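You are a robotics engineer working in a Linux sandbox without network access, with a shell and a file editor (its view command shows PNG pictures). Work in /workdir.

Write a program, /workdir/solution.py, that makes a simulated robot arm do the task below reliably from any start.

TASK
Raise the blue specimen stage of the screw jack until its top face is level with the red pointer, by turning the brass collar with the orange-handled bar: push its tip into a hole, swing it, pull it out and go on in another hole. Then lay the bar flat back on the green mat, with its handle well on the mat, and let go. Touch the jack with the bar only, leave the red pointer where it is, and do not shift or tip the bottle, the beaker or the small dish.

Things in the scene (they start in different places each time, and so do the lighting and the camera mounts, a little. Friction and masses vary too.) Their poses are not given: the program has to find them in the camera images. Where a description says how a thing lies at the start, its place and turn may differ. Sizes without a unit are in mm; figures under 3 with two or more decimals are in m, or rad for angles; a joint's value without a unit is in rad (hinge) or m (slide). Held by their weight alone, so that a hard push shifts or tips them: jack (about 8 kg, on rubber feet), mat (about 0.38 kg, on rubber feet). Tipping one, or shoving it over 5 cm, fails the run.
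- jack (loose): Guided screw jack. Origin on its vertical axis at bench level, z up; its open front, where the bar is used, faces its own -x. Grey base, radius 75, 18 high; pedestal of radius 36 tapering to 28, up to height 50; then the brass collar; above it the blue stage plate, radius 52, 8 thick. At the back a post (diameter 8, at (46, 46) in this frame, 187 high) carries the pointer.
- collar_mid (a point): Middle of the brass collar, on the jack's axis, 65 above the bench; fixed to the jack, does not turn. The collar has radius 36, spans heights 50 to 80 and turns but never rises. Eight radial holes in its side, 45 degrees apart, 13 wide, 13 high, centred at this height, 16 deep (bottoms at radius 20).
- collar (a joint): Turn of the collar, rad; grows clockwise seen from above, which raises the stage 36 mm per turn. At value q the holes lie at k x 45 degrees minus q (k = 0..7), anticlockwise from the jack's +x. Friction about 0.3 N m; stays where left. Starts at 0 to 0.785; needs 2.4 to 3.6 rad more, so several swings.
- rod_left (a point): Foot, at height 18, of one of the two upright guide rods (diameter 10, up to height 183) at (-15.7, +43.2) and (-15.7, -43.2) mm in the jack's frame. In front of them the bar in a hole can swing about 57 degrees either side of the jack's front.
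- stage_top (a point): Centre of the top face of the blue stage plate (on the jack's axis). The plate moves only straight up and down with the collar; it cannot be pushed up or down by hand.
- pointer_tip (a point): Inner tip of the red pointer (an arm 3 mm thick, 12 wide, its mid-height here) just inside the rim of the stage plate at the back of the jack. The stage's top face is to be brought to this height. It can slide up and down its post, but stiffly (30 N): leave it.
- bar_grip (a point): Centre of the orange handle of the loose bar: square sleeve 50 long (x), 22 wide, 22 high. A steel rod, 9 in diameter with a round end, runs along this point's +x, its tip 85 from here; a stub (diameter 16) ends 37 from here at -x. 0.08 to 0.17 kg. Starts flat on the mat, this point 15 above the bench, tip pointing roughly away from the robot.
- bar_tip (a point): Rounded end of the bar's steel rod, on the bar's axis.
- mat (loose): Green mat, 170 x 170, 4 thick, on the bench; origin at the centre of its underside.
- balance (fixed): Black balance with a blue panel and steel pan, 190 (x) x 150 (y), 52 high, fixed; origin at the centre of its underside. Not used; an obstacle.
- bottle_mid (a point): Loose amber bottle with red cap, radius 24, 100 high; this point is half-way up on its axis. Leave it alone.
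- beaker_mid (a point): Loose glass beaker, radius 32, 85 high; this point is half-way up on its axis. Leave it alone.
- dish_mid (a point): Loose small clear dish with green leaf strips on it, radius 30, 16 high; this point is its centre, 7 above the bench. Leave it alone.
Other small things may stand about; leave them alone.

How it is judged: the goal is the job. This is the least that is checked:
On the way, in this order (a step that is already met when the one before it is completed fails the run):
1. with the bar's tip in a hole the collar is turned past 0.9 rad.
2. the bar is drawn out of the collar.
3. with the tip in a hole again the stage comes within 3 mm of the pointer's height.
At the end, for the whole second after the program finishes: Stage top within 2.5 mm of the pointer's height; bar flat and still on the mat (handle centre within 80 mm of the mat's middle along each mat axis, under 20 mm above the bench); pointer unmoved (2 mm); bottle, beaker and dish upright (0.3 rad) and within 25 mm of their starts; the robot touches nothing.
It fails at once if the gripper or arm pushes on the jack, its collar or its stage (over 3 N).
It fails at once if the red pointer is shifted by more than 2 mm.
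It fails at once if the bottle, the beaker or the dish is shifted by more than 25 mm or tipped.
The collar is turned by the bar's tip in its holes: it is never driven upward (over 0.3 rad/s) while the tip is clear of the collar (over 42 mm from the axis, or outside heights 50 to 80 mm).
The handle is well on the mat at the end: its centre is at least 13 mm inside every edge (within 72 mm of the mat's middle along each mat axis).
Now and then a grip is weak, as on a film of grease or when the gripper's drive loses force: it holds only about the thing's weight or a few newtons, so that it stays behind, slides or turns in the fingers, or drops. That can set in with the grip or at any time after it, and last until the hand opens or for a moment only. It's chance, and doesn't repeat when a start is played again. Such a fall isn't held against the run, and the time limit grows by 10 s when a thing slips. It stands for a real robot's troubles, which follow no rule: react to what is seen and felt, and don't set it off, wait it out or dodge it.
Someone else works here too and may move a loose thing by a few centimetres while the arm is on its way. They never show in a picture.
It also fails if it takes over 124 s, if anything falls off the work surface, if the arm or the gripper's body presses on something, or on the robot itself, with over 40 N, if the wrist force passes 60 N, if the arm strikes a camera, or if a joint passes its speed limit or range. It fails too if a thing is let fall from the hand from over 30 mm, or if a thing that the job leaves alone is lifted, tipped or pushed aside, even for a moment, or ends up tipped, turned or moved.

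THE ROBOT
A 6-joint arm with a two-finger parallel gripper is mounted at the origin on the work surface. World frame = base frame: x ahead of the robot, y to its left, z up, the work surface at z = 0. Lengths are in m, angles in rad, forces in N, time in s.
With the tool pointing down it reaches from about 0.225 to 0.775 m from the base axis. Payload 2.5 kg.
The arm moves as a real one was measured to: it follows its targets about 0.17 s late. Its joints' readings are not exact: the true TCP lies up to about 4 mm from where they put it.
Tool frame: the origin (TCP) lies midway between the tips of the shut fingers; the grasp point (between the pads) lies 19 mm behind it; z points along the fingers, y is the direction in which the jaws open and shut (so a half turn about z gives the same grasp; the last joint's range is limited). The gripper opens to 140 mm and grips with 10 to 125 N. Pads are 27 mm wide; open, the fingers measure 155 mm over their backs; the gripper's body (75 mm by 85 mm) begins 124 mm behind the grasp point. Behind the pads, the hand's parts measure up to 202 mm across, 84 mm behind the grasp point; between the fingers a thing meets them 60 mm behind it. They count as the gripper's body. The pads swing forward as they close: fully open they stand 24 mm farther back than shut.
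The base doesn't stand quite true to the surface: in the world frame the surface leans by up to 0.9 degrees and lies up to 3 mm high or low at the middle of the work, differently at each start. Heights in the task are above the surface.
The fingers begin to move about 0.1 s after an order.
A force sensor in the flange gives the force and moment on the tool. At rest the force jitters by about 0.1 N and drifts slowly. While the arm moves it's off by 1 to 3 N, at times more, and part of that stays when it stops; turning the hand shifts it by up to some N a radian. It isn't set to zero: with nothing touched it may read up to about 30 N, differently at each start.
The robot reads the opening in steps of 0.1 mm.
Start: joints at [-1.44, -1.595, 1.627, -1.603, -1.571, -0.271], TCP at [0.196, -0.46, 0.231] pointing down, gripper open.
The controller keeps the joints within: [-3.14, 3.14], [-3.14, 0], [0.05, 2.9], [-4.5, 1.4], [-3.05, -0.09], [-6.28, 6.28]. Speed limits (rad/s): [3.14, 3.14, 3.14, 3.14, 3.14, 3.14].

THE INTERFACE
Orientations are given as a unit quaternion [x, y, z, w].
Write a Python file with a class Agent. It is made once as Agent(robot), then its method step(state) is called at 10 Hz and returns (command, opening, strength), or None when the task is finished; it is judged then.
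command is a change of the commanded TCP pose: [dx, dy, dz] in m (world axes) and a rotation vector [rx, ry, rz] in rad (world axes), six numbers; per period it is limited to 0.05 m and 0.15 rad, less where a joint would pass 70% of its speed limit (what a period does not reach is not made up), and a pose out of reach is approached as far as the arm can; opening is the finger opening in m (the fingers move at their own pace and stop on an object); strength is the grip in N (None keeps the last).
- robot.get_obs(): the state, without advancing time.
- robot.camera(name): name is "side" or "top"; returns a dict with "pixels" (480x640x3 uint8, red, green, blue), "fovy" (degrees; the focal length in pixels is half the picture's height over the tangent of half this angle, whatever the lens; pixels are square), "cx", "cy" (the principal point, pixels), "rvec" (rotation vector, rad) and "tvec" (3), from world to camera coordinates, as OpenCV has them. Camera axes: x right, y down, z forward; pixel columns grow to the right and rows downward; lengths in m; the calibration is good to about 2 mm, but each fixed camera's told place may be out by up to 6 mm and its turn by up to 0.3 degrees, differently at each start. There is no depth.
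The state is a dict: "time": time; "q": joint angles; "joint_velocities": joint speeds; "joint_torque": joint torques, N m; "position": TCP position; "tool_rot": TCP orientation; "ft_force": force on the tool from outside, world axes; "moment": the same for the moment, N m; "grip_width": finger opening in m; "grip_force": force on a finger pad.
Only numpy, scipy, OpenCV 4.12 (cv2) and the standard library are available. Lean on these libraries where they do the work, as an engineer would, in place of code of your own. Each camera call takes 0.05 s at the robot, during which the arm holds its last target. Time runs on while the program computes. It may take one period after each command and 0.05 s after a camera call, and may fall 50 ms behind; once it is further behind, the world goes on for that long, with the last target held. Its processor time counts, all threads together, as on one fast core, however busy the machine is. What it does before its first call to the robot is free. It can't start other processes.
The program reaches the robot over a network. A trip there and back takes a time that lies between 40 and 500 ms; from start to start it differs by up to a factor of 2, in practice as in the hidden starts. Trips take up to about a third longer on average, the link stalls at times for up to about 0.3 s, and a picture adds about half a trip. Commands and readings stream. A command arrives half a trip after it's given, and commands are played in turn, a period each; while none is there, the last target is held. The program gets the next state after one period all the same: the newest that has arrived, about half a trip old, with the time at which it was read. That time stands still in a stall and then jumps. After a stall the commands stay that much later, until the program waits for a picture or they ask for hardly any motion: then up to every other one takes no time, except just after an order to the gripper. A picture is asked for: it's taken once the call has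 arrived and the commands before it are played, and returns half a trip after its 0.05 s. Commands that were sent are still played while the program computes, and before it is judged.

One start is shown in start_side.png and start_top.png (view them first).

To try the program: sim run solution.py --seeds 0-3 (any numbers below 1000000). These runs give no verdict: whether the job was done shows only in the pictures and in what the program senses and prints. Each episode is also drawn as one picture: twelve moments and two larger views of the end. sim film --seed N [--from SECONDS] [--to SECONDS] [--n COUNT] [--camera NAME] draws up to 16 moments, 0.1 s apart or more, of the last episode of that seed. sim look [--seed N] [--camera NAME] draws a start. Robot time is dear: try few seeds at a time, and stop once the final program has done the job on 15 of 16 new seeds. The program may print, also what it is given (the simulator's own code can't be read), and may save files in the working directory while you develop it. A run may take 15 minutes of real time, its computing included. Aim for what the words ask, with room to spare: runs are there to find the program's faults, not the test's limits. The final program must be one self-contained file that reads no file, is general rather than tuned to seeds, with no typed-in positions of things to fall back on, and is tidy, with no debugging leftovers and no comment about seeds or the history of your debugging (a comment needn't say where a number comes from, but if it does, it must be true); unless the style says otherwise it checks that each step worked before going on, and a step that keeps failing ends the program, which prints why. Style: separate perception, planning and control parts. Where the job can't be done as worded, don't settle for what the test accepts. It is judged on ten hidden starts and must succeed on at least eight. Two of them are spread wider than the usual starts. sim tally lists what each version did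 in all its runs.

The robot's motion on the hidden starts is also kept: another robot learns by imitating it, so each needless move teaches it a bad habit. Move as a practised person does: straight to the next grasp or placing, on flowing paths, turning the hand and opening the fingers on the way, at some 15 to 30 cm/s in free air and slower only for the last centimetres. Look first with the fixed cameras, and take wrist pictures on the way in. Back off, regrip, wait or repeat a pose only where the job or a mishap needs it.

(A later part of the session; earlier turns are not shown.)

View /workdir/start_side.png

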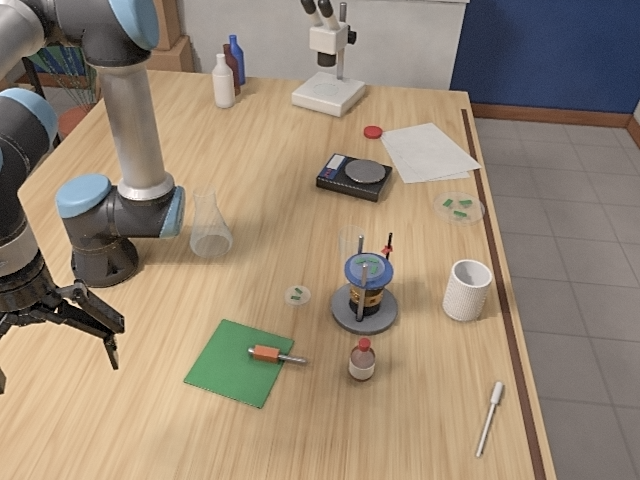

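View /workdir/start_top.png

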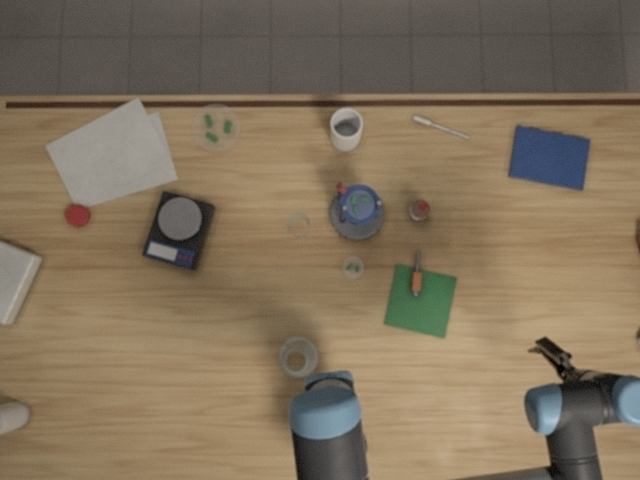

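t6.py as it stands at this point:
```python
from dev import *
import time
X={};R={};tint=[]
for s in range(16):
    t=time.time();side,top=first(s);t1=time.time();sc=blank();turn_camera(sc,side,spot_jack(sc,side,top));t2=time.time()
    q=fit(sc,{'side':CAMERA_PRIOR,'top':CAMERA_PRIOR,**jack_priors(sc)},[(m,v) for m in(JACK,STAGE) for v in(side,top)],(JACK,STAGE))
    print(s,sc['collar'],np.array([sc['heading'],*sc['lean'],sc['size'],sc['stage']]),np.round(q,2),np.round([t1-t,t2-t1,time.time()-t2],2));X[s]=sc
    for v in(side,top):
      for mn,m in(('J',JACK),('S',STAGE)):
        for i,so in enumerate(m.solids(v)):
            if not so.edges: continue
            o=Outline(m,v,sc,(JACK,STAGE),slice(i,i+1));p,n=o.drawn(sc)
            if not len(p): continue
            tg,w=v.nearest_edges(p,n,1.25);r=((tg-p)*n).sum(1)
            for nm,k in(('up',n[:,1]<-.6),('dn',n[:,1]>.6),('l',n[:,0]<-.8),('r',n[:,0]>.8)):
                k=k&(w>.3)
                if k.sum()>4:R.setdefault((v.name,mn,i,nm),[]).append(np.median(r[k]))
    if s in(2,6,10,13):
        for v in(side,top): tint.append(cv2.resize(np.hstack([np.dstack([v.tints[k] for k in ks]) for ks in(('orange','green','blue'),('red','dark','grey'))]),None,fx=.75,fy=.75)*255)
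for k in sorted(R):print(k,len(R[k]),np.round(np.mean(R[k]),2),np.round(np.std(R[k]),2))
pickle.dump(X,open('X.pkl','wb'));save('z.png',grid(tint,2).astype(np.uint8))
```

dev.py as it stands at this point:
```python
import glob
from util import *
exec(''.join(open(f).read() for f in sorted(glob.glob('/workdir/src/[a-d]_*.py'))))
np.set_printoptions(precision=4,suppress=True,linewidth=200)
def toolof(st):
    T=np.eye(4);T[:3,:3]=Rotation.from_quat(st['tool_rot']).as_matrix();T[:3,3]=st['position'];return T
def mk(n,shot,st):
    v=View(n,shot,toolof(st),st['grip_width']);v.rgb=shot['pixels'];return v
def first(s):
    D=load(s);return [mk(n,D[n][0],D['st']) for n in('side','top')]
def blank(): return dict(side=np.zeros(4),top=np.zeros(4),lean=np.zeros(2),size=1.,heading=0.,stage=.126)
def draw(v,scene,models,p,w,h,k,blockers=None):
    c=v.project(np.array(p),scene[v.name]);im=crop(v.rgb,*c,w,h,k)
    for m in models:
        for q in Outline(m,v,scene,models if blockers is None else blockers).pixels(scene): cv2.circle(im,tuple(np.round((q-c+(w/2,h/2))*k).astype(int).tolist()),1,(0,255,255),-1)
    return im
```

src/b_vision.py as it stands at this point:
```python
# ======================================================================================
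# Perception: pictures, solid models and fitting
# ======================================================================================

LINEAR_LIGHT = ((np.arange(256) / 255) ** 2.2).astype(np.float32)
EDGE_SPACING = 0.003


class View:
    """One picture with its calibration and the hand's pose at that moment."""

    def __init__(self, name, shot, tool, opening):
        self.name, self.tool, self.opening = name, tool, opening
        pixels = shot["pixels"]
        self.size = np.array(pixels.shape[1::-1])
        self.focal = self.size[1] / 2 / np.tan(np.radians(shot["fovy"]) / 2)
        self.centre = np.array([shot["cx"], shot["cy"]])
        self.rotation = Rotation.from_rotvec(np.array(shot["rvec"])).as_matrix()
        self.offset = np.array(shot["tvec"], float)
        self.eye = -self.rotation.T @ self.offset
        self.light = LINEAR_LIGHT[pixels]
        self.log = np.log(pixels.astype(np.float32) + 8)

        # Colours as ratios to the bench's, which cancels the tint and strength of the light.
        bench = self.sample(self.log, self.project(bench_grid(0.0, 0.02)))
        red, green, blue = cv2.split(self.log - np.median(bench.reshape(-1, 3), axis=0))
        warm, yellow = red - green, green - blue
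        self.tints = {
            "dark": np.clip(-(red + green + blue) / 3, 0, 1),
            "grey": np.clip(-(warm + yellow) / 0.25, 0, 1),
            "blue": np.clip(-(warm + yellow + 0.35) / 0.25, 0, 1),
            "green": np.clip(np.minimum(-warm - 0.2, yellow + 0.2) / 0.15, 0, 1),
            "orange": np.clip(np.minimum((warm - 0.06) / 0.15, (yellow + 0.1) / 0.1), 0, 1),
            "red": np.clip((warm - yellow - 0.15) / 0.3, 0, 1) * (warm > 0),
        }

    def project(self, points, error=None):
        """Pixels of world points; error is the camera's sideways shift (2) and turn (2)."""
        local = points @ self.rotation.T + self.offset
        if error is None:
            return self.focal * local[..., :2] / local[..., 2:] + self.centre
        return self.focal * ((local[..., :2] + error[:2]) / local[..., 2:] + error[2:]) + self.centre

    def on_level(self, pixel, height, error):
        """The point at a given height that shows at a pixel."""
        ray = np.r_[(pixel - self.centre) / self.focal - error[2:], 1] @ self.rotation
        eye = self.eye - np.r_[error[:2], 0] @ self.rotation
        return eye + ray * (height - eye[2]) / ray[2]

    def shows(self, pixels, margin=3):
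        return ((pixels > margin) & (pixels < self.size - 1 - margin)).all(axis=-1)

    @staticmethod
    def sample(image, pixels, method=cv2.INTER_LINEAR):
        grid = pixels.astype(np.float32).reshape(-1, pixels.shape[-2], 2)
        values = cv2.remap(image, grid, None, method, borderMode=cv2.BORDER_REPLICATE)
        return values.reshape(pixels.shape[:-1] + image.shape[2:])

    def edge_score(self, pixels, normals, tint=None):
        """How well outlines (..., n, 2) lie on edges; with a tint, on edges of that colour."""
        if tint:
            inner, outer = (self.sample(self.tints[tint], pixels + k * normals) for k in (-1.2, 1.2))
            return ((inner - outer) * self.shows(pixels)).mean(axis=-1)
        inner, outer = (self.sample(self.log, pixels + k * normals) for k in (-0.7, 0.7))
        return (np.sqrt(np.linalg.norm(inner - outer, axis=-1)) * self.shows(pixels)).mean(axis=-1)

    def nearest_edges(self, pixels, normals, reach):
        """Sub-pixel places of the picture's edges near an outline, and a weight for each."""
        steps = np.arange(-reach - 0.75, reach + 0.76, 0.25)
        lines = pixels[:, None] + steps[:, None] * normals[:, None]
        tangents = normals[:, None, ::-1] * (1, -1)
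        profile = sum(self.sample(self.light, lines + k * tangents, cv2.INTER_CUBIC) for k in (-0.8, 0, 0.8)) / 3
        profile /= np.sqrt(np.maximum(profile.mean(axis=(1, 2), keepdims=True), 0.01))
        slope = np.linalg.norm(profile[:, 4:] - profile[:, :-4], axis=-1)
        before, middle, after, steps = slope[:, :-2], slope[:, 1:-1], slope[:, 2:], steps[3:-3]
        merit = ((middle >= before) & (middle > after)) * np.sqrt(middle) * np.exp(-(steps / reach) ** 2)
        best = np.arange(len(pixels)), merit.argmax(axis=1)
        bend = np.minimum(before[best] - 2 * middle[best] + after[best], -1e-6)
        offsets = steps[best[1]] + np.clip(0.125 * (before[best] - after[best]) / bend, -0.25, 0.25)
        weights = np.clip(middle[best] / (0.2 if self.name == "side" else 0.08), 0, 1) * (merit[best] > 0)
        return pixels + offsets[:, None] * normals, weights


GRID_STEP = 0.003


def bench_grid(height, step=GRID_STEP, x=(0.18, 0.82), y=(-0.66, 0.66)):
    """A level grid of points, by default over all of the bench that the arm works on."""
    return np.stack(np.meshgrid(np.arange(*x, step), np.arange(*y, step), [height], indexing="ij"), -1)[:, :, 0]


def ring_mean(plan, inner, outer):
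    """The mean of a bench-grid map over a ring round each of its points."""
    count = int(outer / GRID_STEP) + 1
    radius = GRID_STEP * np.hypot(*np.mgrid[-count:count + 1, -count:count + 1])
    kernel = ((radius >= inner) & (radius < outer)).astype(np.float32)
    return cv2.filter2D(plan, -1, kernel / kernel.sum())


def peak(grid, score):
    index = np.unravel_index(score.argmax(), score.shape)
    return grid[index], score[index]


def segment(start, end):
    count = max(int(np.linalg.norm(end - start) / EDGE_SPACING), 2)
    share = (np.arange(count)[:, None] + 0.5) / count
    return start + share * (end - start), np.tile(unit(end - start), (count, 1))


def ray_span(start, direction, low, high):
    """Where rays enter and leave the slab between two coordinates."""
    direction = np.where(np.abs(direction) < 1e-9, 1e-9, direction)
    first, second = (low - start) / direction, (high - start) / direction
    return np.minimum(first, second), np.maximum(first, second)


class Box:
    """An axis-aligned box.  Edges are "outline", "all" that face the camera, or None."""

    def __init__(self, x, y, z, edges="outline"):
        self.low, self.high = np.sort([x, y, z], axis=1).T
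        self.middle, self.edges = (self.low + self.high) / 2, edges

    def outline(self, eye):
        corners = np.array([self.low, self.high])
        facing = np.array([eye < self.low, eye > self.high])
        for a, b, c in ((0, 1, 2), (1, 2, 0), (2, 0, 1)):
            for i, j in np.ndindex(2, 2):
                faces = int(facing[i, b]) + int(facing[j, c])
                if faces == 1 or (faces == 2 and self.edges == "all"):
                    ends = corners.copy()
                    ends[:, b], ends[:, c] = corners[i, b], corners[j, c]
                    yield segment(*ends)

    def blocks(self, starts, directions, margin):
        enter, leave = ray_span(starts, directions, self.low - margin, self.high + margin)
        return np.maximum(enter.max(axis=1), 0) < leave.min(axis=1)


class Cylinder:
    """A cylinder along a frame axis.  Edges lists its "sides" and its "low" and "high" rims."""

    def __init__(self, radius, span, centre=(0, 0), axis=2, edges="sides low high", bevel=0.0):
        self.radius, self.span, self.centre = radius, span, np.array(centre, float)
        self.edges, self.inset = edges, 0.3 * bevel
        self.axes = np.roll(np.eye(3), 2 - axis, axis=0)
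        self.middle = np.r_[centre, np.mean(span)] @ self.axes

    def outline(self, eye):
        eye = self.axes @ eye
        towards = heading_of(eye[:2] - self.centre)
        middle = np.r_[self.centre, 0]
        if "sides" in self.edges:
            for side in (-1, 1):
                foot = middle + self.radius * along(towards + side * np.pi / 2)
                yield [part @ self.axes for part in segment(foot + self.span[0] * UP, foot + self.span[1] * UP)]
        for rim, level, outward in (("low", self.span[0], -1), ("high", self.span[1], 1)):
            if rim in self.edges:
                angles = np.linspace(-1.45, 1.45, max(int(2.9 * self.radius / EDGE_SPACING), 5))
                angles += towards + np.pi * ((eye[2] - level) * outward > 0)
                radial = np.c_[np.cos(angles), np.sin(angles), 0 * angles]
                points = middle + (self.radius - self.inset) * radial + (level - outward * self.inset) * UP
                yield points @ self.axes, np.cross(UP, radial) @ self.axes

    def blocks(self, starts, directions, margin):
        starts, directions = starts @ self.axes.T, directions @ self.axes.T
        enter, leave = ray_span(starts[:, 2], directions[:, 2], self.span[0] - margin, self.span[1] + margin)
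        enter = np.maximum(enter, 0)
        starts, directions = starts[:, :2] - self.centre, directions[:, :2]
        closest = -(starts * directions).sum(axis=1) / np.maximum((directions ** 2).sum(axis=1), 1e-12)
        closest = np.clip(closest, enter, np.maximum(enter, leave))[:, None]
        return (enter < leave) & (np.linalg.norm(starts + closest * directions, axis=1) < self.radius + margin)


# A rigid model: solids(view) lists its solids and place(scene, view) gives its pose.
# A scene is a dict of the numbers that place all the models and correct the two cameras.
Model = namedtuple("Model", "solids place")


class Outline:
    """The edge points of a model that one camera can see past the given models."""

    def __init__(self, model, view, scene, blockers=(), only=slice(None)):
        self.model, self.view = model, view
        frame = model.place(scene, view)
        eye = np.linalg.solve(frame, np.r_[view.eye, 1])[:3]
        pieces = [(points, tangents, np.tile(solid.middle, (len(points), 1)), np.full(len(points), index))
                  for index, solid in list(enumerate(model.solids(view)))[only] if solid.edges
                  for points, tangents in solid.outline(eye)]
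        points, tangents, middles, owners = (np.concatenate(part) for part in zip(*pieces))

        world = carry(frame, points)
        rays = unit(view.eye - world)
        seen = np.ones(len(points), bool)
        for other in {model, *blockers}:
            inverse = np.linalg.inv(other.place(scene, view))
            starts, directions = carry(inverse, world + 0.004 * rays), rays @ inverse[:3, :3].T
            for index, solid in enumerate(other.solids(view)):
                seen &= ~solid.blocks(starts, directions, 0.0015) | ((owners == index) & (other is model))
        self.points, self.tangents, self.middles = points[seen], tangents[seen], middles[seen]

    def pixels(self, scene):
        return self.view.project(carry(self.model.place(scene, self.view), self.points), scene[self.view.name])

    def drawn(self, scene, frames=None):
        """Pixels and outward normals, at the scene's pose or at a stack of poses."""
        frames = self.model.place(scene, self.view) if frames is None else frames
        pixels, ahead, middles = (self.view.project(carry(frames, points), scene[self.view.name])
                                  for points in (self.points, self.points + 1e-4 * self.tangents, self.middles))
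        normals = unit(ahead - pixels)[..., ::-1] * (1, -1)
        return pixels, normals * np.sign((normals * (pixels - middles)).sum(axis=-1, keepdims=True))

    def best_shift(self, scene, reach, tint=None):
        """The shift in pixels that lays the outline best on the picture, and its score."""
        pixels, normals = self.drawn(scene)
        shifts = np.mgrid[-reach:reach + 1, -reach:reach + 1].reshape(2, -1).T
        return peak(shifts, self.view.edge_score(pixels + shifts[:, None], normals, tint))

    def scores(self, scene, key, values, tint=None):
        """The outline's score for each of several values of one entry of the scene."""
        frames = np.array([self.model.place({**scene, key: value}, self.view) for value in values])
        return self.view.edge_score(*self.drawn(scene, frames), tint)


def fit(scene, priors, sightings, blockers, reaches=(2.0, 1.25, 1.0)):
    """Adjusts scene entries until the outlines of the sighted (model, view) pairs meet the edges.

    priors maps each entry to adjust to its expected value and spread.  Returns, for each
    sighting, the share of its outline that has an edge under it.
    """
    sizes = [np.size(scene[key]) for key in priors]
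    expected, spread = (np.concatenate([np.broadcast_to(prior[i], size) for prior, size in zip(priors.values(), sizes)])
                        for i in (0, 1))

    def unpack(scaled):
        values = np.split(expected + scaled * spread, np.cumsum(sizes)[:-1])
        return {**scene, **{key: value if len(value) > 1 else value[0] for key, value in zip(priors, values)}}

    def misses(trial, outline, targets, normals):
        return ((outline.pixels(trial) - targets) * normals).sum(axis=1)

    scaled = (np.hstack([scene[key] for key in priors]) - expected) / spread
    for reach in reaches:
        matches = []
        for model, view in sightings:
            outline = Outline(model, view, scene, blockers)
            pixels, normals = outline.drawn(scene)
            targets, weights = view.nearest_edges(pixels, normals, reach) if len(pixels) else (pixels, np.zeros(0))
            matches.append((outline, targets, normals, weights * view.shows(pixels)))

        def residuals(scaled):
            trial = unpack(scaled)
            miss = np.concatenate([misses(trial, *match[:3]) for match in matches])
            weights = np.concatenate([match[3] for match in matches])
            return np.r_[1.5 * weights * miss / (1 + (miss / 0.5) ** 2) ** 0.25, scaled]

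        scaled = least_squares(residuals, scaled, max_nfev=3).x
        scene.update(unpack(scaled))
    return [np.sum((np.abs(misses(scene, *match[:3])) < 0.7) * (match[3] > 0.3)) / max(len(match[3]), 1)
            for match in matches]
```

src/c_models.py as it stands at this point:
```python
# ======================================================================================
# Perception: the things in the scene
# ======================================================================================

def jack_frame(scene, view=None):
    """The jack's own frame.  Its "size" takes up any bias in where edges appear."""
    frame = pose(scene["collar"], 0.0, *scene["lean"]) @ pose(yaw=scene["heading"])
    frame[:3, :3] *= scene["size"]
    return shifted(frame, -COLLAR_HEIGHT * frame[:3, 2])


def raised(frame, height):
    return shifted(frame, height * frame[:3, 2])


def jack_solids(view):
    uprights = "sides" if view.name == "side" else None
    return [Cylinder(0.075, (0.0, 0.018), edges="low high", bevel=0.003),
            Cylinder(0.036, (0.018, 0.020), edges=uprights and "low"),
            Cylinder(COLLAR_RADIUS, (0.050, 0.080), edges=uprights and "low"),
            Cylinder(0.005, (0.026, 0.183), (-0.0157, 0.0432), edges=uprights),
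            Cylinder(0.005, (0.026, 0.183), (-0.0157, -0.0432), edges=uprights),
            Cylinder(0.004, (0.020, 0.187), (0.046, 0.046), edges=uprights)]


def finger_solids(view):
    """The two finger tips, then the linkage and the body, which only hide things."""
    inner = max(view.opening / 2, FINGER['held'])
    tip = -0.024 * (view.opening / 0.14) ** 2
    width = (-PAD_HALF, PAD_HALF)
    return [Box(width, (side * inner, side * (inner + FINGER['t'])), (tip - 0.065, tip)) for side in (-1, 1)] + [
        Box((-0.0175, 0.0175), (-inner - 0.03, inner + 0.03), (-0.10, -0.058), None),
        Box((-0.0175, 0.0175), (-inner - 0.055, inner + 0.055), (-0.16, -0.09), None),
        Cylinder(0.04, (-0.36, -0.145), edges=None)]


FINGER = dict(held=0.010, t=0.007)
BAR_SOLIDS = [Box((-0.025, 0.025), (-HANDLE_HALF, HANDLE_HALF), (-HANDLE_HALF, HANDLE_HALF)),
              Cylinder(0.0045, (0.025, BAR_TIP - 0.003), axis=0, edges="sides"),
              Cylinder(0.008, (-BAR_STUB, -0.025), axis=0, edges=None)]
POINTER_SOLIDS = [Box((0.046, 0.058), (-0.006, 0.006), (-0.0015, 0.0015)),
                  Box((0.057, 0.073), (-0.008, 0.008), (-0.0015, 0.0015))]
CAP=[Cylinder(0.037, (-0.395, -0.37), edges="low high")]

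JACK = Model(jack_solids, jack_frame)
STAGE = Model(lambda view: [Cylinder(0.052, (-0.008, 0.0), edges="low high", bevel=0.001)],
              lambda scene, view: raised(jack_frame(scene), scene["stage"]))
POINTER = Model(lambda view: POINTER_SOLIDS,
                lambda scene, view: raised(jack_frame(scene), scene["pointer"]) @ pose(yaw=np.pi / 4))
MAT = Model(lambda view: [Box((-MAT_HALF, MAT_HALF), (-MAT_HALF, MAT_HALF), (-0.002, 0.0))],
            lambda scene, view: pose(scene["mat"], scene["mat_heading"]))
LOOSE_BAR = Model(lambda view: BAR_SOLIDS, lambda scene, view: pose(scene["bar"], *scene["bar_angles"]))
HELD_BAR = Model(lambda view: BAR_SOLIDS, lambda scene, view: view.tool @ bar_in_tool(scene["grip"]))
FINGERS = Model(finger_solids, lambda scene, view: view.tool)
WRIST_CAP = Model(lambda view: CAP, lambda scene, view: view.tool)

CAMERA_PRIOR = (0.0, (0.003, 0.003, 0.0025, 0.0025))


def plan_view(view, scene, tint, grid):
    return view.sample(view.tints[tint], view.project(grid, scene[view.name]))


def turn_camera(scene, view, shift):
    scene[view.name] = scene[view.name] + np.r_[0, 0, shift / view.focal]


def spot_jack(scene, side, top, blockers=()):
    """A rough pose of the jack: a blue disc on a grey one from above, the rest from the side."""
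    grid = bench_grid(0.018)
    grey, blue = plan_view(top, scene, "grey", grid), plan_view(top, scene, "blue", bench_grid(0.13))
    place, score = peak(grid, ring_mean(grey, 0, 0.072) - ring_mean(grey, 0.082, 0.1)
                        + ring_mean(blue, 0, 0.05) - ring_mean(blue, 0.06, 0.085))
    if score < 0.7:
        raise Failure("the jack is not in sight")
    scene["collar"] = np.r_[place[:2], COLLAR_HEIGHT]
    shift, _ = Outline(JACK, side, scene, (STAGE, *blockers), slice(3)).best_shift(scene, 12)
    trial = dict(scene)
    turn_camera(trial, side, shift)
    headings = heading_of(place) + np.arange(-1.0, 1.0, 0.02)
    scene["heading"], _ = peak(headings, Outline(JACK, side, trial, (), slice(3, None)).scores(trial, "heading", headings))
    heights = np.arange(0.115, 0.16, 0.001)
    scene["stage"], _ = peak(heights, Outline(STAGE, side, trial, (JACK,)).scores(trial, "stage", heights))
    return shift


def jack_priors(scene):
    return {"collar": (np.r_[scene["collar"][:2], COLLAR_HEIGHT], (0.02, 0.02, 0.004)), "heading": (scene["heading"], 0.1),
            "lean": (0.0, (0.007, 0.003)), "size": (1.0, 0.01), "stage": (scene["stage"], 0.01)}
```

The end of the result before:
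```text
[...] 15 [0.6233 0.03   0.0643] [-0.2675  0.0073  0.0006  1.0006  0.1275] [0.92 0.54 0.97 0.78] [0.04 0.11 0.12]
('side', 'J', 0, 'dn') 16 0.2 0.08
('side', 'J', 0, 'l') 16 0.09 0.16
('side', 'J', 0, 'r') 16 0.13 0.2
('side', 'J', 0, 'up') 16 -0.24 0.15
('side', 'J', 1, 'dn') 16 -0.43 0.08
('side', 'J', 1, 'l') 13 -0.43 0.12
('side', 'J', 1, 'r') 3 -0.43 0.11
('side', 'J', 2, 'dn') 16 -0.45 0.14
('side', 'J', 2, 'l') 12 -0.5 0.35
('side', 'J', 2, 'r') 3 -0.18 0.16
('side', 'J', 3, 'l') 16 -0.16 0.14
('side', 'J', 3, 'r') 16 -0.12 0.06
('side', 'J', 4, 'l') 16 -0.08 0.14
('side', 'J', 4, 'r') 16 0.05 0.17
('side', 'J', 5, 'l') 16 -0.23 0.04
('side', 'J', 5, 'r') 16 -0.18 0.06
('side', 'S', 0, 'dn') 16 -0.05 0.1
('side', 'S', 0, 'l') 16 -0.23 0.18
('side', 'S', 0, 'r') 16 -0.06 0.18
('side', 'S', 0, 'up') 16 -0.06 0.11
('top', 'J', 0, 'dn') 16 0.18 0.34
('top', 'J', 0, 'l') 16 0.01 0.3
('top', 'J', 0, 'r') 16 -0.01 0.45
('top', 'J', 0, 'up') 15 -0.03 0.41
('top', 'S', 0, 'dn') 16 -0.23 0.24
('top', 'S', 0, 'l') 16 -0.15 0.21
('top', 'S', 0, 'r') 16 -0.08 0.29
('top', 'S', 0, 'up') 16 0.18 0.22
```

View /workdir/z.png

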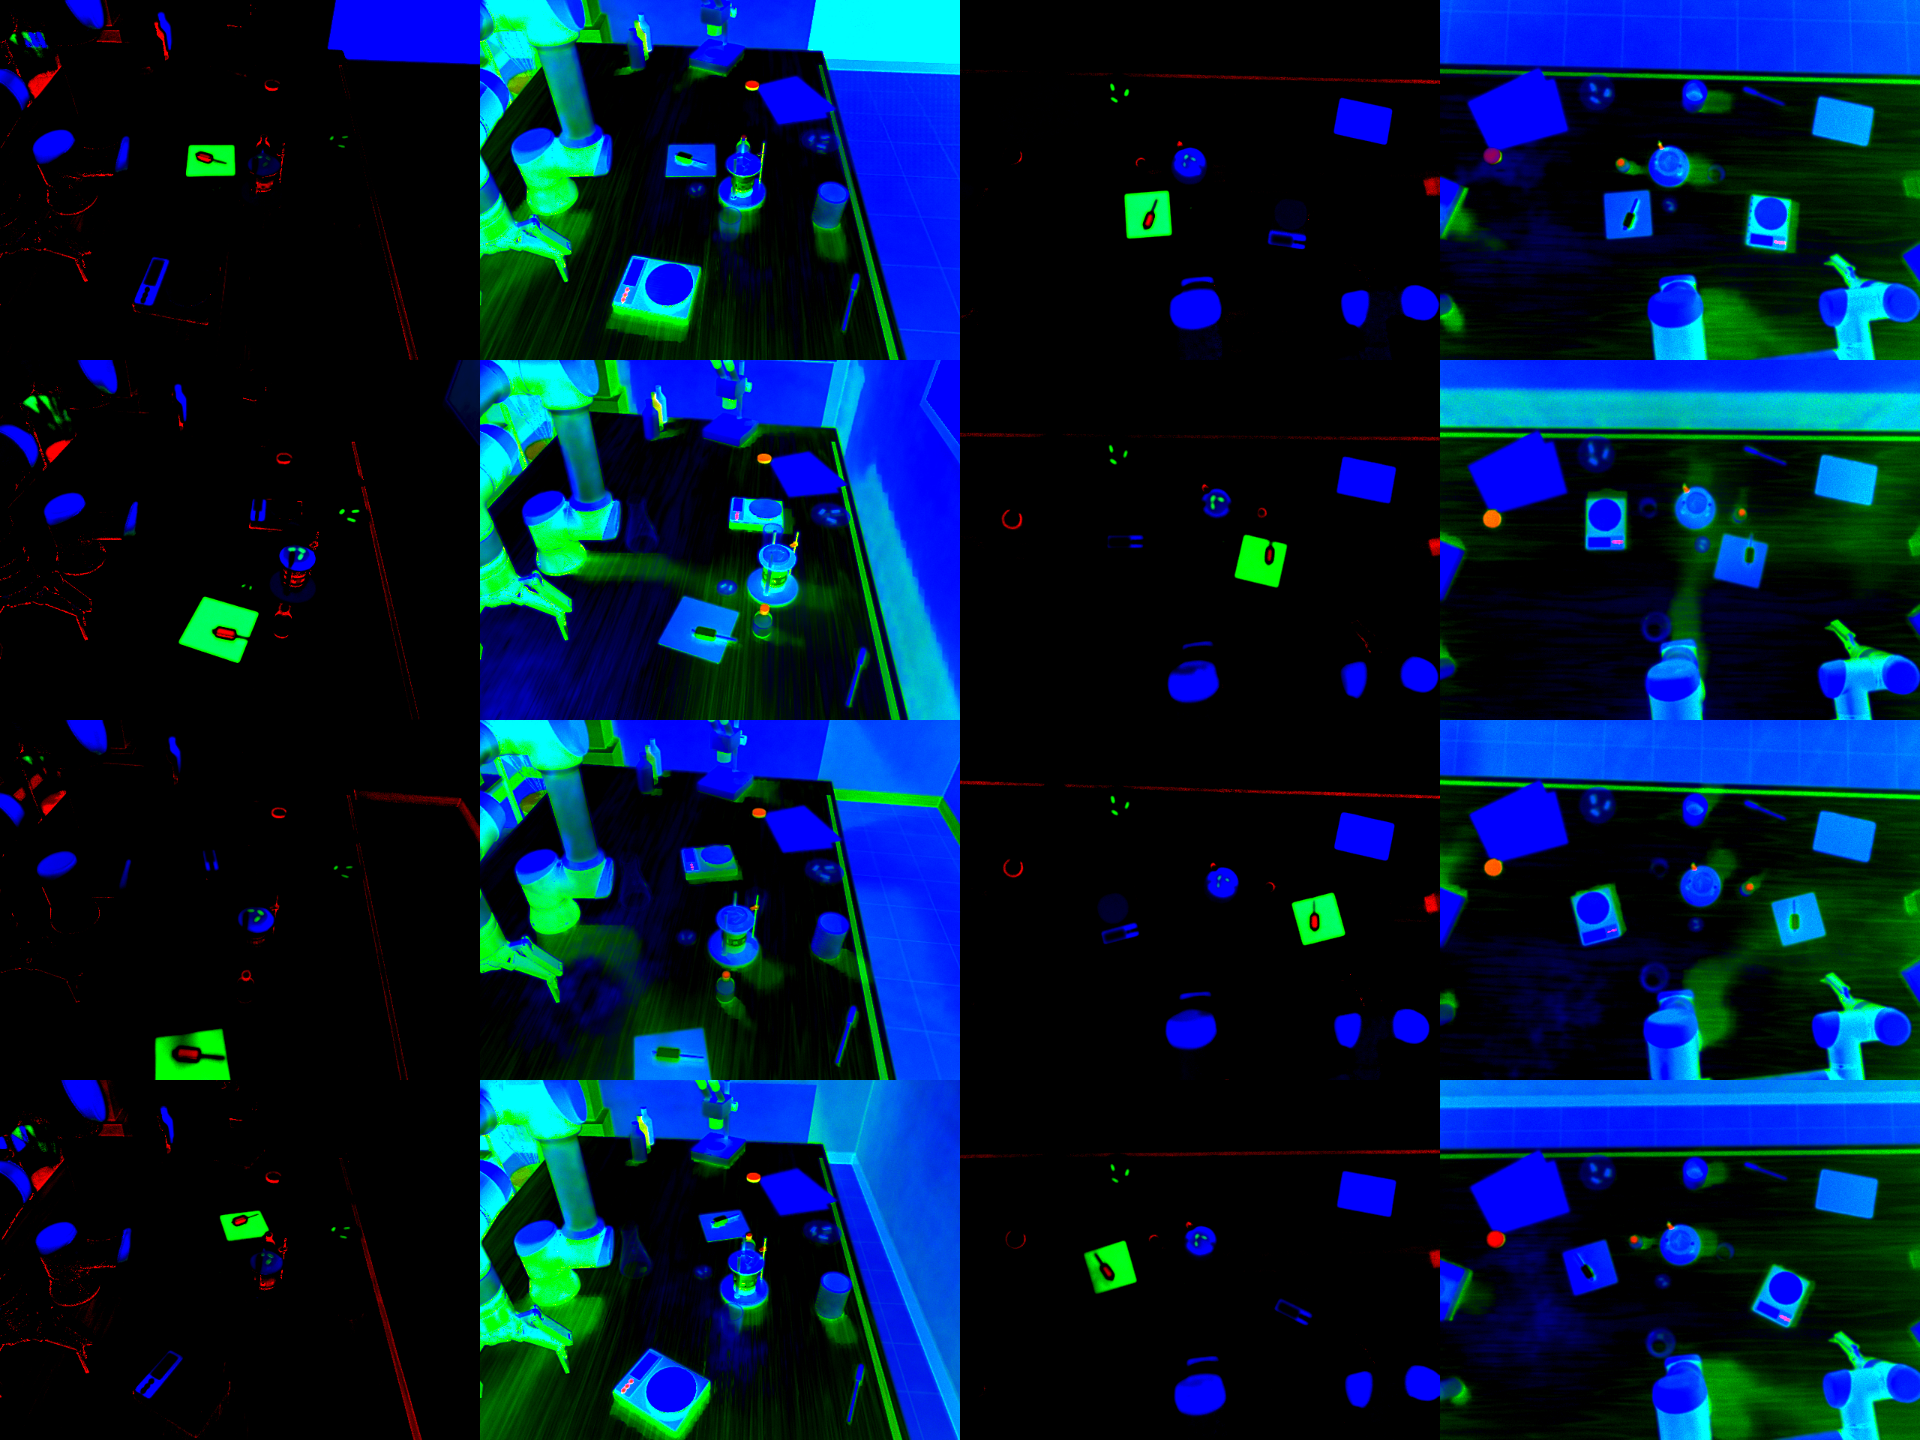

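```bash
cd /workdir; python3 - <<'E'
s=open('src/b_vision.py').read()
s=s.replace('''        bench = self.sample(self.log, self.project(bench_grid(0.0, 0.02)))
        red, green, blue = cv2.split(self.log - np.median(bench.reshape(-1, 3), axis=0))
''','''        spots = self.project(bench_grid(0.0, 0.02)).reshape(-1, 2)
        red, green, blue = cv2.split(self.log - np.median(self.sample(self.log, spots), axis=0))
''')
s=s.replace('''
    def project(self''','''        if name == "top":
            # This camera blurs edges into the shadows beside them.  Shadows have the bench's
            # own colour, so most of that colour is taken out.
            bench = unit(np.median(self.sample(self.light, spots), axis=0))
            smooth = cv2.GaussianBlur(self.light, (0, 0), 0.7)
            self.signal = cv2.transform(smooth, 5 * (np.eye(3) - SH * np.outer(bench, bench)))
        else:
            self.signal = self.light

    def project(self''',1)
s=s.replace("EDGE_SPACING = 0.003","EDGE_SPACING = 0.003\nSH=0.9\nNF=3")
s=s.replace('''self.sample(self.light, lines + k * tangents, cv2.INTER_CUBIC) for k in (-0.8, 0, 0.8)) / 3
        profile /= np.sqrt(np.maximum(profile.mean(axis=(1, 2), keepdims=True), 0.01))
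''','''self.sample(self.signal, lines + k * tangents, cv2.INTER_CUBIC) for k in (-0.8, 0, 0.8)) / 3
        profile /= np.sqrt(np.maximum(self.sample(self.light, lines).mean(axis=(1, 2), keepdims=True), 0.01))
''')
s=s.replace('(0.2 if self.name == "side" else 0.08)','0.2')
s=s.replace('''Edges lists its "sides" and its "low" and "high" rims."""''','''

    Edges lists those in use: its "sides", the outlines of its "low" and "high" rims, and
    the "lip", which is the near half of the high rim.
    """''').replace("along a frame axis.  \n","along a frame axis.\n")
s=s.replace('''(("low", self.span[0], -1), ("high", self.span[1], 1)):''','''(("low", self.span[0], -1), ("high", self.span[1], 1), ("lip", self.span[1], 1)):''')
s=s.replace('''                angles = np.linspace(-1.45, 1.45, max(int(2.9 * self.radius / EDGE_SPACING), 5))
                angles += towards + np.pi * ((eye[2] - level) * outward > 0)''','''                half = 1.0 if rim == "lip" else 1.45
                angles = towards + np.linspace(-half, half, int(2 * half * self.radius / EDGE_SPACING))
                angles += np.pi * (rim != "lip" and (eye[2] - level) * outward > 0)''')
s=s.replace("max_nfev=3","max_nfev=NF")
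open('src/b_vision.py','w').write(s)
s=open('src/c_models.py').read()
s=s.replace('''Cylinder(0.075, (0.0, 0.018), edges="low high", bevel=0.003)''','''Cylinder(0.075, (-0.001, 0.018), edges="low high", bevel=0.003)''')
s=s.replace('''Cylinder(0.036, (0.018, 0.020), edges=uprights and "low")''','''Cylinder(0.036, (0.018, 0.020), edges=uprights and "low", bevel=0.002)''')
s=s.replace('''(0.050, 0.080), edges=uprights and "low")''','''(0.050, 0.080), edges=uprights and "low", bevel=0.002)''')
s=s.replace('''edges="low high", bevel=0.001)]''','''edges="low high" + " lip" * (view.name == "side"), bevel=0.001)]''')
open('src/c_models.py','w').write(s)
E
sed -i 's/^X={}/import sys,dev;dev.NF=int(sys.argv[1]);dev.SH=float(sys.argv[2]);X={}/' t6.py; python3 t6.py 3 .9;python3 t6.py 8 1 | grep -v side
```

```text
0 [ 0.647  -0.0815  0.0649] [-0.2931  0.0059  0.0016  0.9952  0.1295] [0.95 0.74 0.98 0.54] [0.17 0.19 0.18]
1 [0.5349 0.0972 0.061 ] [-0.3152  0.0043 -0.0002  0.9929  0.1295] [0.88 0.46 0.94 0.62] [0.6  0.13 0.24]
2 [0.5969 0.0562 0.0653] [-0.2545 -0.0057  0.0016  0.9832  0.1299] [0.87 0.91 0.89 0.62] [0.08 0.13 0.18]
3 [ 0.6576 -0.0118  0.0644] [ 0.0504 -0.0123 -0.0012  0.985   0.1275] [0.95 0.49 0.96 0.61] [0.17 0.13 0.17]
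4 [ 0.62   -0.0857  0.0651] [-0.2558  0.0085  0.001   0.9857  0.1304] [0.93 0.69 0.92 0.82] [0.04 0.13 0.2 ]
5 [0.5693 0.0024 0.0651] [-0.1359 -0.0013  0.0013  0.9931  0.1262] [0.95 0.26 0.91 0.66] [0.04 0.13 0.12]
6 [ 0.6671 -0.0376  0.0667] [-0.08    0.0049  0.0016  0.9895  0.1312] [0.92 0.72 0.97 0.49] [0.03 0.1  0.15]
7 [0.6346 0.0553 0.0662] [-0.1652 -0.0058  0.0027  0.9842  0.1281] [0.9  0.41 0.95 0.54] [0.19 0.12 0.14]
8 [ 0.6799 -0.0932  0.064 ] [ 0.2321  0.0054 -0.0018  0.9959  0.1292] [0.91 0.78 0.98 0.59] [0.03 0.11 0.12]
9 [ 0.6077 -0.1014  0.0646] [ 0.1697  0.0116 -0.      0.9957  0.13  ] [0.96 0.87 0.98 0.66] [0.03 0.11 0.22]
10 [ 0.5722 -0.0614  0.0667] [-0.2275  0.0086  0.002   0.985   0.1293] [0.87 0.67 0.94 0.63] [0.03 0.1  0.18]
11 [ 0.6605 -0.0139  0.0655] [-0.2837 -0.0042 -0.0007  0.9902  0.128 ] [0.92 0.48 0.98 0.68] [0.04 0.1  0.15]
12 [0.4866 0.1182 0.0643] [-0.2489 -0.0083 -0.0029  0.9879  0.1302] [0.86 0.88 0.9  0.65] [0.04 0.12 0.14]
13 [0.593  0.0232 0.0649] [-0.1547  0.0107  0.0012  0.9854  0.1282] [0.92 0.82 0.89 0.64] [0.04 0.12 0.14]
14 [ 0.6833 -0.0742  0.0635] [ 0.2197 -0.0116 -0.0012  0.9941  0.1303] [0.92 0.72 0.98 0.59] [0.03 0.12 0.24]
15 [0.6242 0.0267 0.0632] [-0.2762 -0.0005  0.0051  0.9911  0.1287] [0.92 0.8  0.94 0.57] [0.05 0.12 0.17]
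('side', 'J', 0, 'dn') 16 0.06 0.06
('side', 'J', 0, 'l') 16 0.25 0.18
('side', 'J', 0, 'r') 16 0.23 0.07
('side', 'J', 0, 'up') 16 -0.15 0.17
('side', 'J', 1, 'dn') 16 -0.09 0.06
('side', 'J', 1, 'l') 10 0.01 0.07
('side', 'J', 1, 'r') 4 -0.09 0.07
('side', 'J', 2, 'dn') 16 -0.21 0.08
('side', 'J', 2, 'l') 10 -0.13 0.38
('side', 'J', 2, 'r') 3 0.11 0.11
('side', 'J', 3, 'l') 16 -0.06 0.15
('side', 'J', 3, 'r') 16 -0.18 0.08
('side', 'J', 4, 'l') 16 -0.07 0.11
('side', 'J', 4, 'r') 16 0.05 0.13
('side', 'J', 5, 'l') 16 -0.28 0.05
('side', 'J', 5, 'r') 16 -0.11 0.05
('side', 'S', 0, 'dn') 16 0.01 0.05
('side', 'S', 0, 'l') 16 -0.02 0.13
('side', 'S', 0, 'r') 16 0.06 0.21
('side', 'S', 0, 'up') 16 0.06 0.09
('top', 'J', 0, 'dn') 16 -0.33 0.26
('top', 'J', 0, 'l') 16 -0.2 0.25
('top', 'J', 0, 'r') 16 -0.45 0.3
('top', 'J', 0, 'up') 11 -0.36 0.49
('top', 'S', 0, 'dn') 16 0.12 0.25
('top', 'S', 0, 'l') 15 -0.02 0.42
('top', 'S', 0, 'r') 16 0.09 0.5
('top', 'S', 0, 'up') 16 0.14 0.35
0 [ 0.6471 -0.08    0.0648] [-0.2923  0.0062  0.0014  0.9973  0.1293] [0.95 0.7  0.98 0.55] [0.07 0.13 0.34]
1 [0.5354 0.0955 0.0613] [-0.3001  0.0078  0.0005  0.99    0.13  ] [0.9  0.54 0.96 0.65] [0.05 0.13 0.38]
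2 [0.597  0.0569 0.0652] [-0.2533 -0.0059  0.0016  0.9837  0.1299] [0.86 0.93 0.9  0.52] [0.04 0.14 0.31]
3 [ 0.6576 -0.0118  0.0644] [ 0.0492 -0.014  -0.0021  0.9855  0.1273] [0.95 0.56 0.95 0.55] [0.05 0.11 0.28]
4 [ 0.62   -0.0856  0.0651] [-0.2559  0.0084  0.0009  0.9858  0.1304] [0.93 0.69 0.92 0.8 ] [0.03 0.11 0.26]
5 [0.5696 0.0013 0.0653] [-0.1363 -0.0018  0.0021  0.9917  0.1263] [0.95 0.26 0.91 0.64] [0.03 0.1  0.27]
6 [ 0.6671 -0.0382  0.0666] [-0.0806  0.0049  0.0013  0.9888  0.1313] [0.92 0.62 0.97 0.49] [0.04 0.14 0.36]
7 [0.6346 0.0562 0.0663] [-0.165  -0.0076  0.0028  0.9862  0.1278] [0.9  0.61 0.95 0.59] [0.08 0.12 0.28]
8 [ 0.6798 -0.0926  0.0641] [ 0.2323  0.0055 -0.0015  0.9968  0.1291] [0.92 0.79 0.98 0.58] [0.03 0.11 0.27]
9 [ 0.6078 -0.1003  0.0645] [ 0.1701  0.012  -0.0005  0.9972  0.1298] [0.95 0.81 0.98 0.6 ] [0.03 0.09 0.22]
10 [ 0.5723 -0.0611  0.0667] [-0.219   0.01    0.0017  0.9856  0.1292] [0.9  0.64 0.95 0.62] [0.03 0.12 0.21]
11 [ 0.6603 -0.0113  0.0657] [-0.282  -0.0041 -0.0022  0.9942  0.1275] [0.93 0.62 0.99 0.7 ] [0.04 0.09 0.24]
12 [0.4867 0.1178 0.0644] [-0.2482 -0.0078 -0.0023  0.988   0.1302] [0.87 0.91 0.88 0.43] [0.03 0.1  0.26]
13 [0.5931 0.0233 0.065 ] [-0.1546  0.0108  0.0015  0.9854  0.1282] [0.92 0.85 0.9  0.57] [0.03 0.11 0.29]
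14 [ 0.6834 -0.074   0.0635] [ 0.2199 -0.0114 -0.0014  0.9944  0.1302] [0.91 0.72 0.98 0.55] [0.05 0.13 0.3 ]
15 [0.6242 0.0271 0.0632] [-0.2759 -0.0004  0.0046  0.9917  0.1286] [0.92 0.79 0.94 0.51] [0.04 0.12 0.36]
('top', 'J', 0, 'dn') 16 -0.31 0.3
('top', 'J', 0, 'l') 16 -0.16 0.19
('top', 'J', 0, 'r') 16 -0.42 0.33
('top', 'J', 0, 'up') 9 -0.32 0.43
('top', 'S', 0, 'dn') 16 0.21 0.22
('top', 'S', 0, 'l') 15 -0.01 0.44
('top', 'S', 0, 'r') 16 0.03 0.5
('top', 'S', 0, 'up') 16 0.05 0.45
```

```bash
cd /workdir; cat > t7.py <<'E'
from dev import *
X=pickle.load(open('X.pkl','rb'));a=[];b=[]
for s in(1,4,5,7,9,11):
    side,top=first(s);sc=X[s];print(sc['side'],sc['top'])
    a.append(draw(side,sc,(JACK,STAGE),sc['collar']+(0,0,.02),90,115,7));b.append(draw(top,sc,(JACK,STAGE),sc['collar'],78.75,78.75,4))
    top.rgb=np.clip(128+top.signal*300,0,255).astype(np.uint8);b.append(draw(top,sc,(JACK,STAGE),sc['collar'],78.75,78.75,4))
save('z.png',np.vstack([grid(a,3),grid(b,6)]))
E
python3 t7.py
```

View /workdir/z.png

```text
[0.002  0.0008 0.0001 0.0015] [-0.0039  0.0028 -0.0055  0.0015]
[ 0.001  -0.0026 -0.0011 -0.0024] [-0.0025  0.0019 -0.0027  0.0002]
[ 0.0006 -0.0017 -0.0003 -0.0015] [-0.0014  0.0011 -0.0028 -0.0002]
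[-0.0007 -0.0033 -0.0019 -0.0034] [-0.0021  0.0002 -0.0033 -0.0025]
[-0.0041  0.002  -0.0019  0.0031] [ 0.0028 -0.005   0.002  -0.002 ]
[ 0.0021 -0.0018  0.0009 -0.0003] [-0.0004  0.0023 -0.      0.0008]
```

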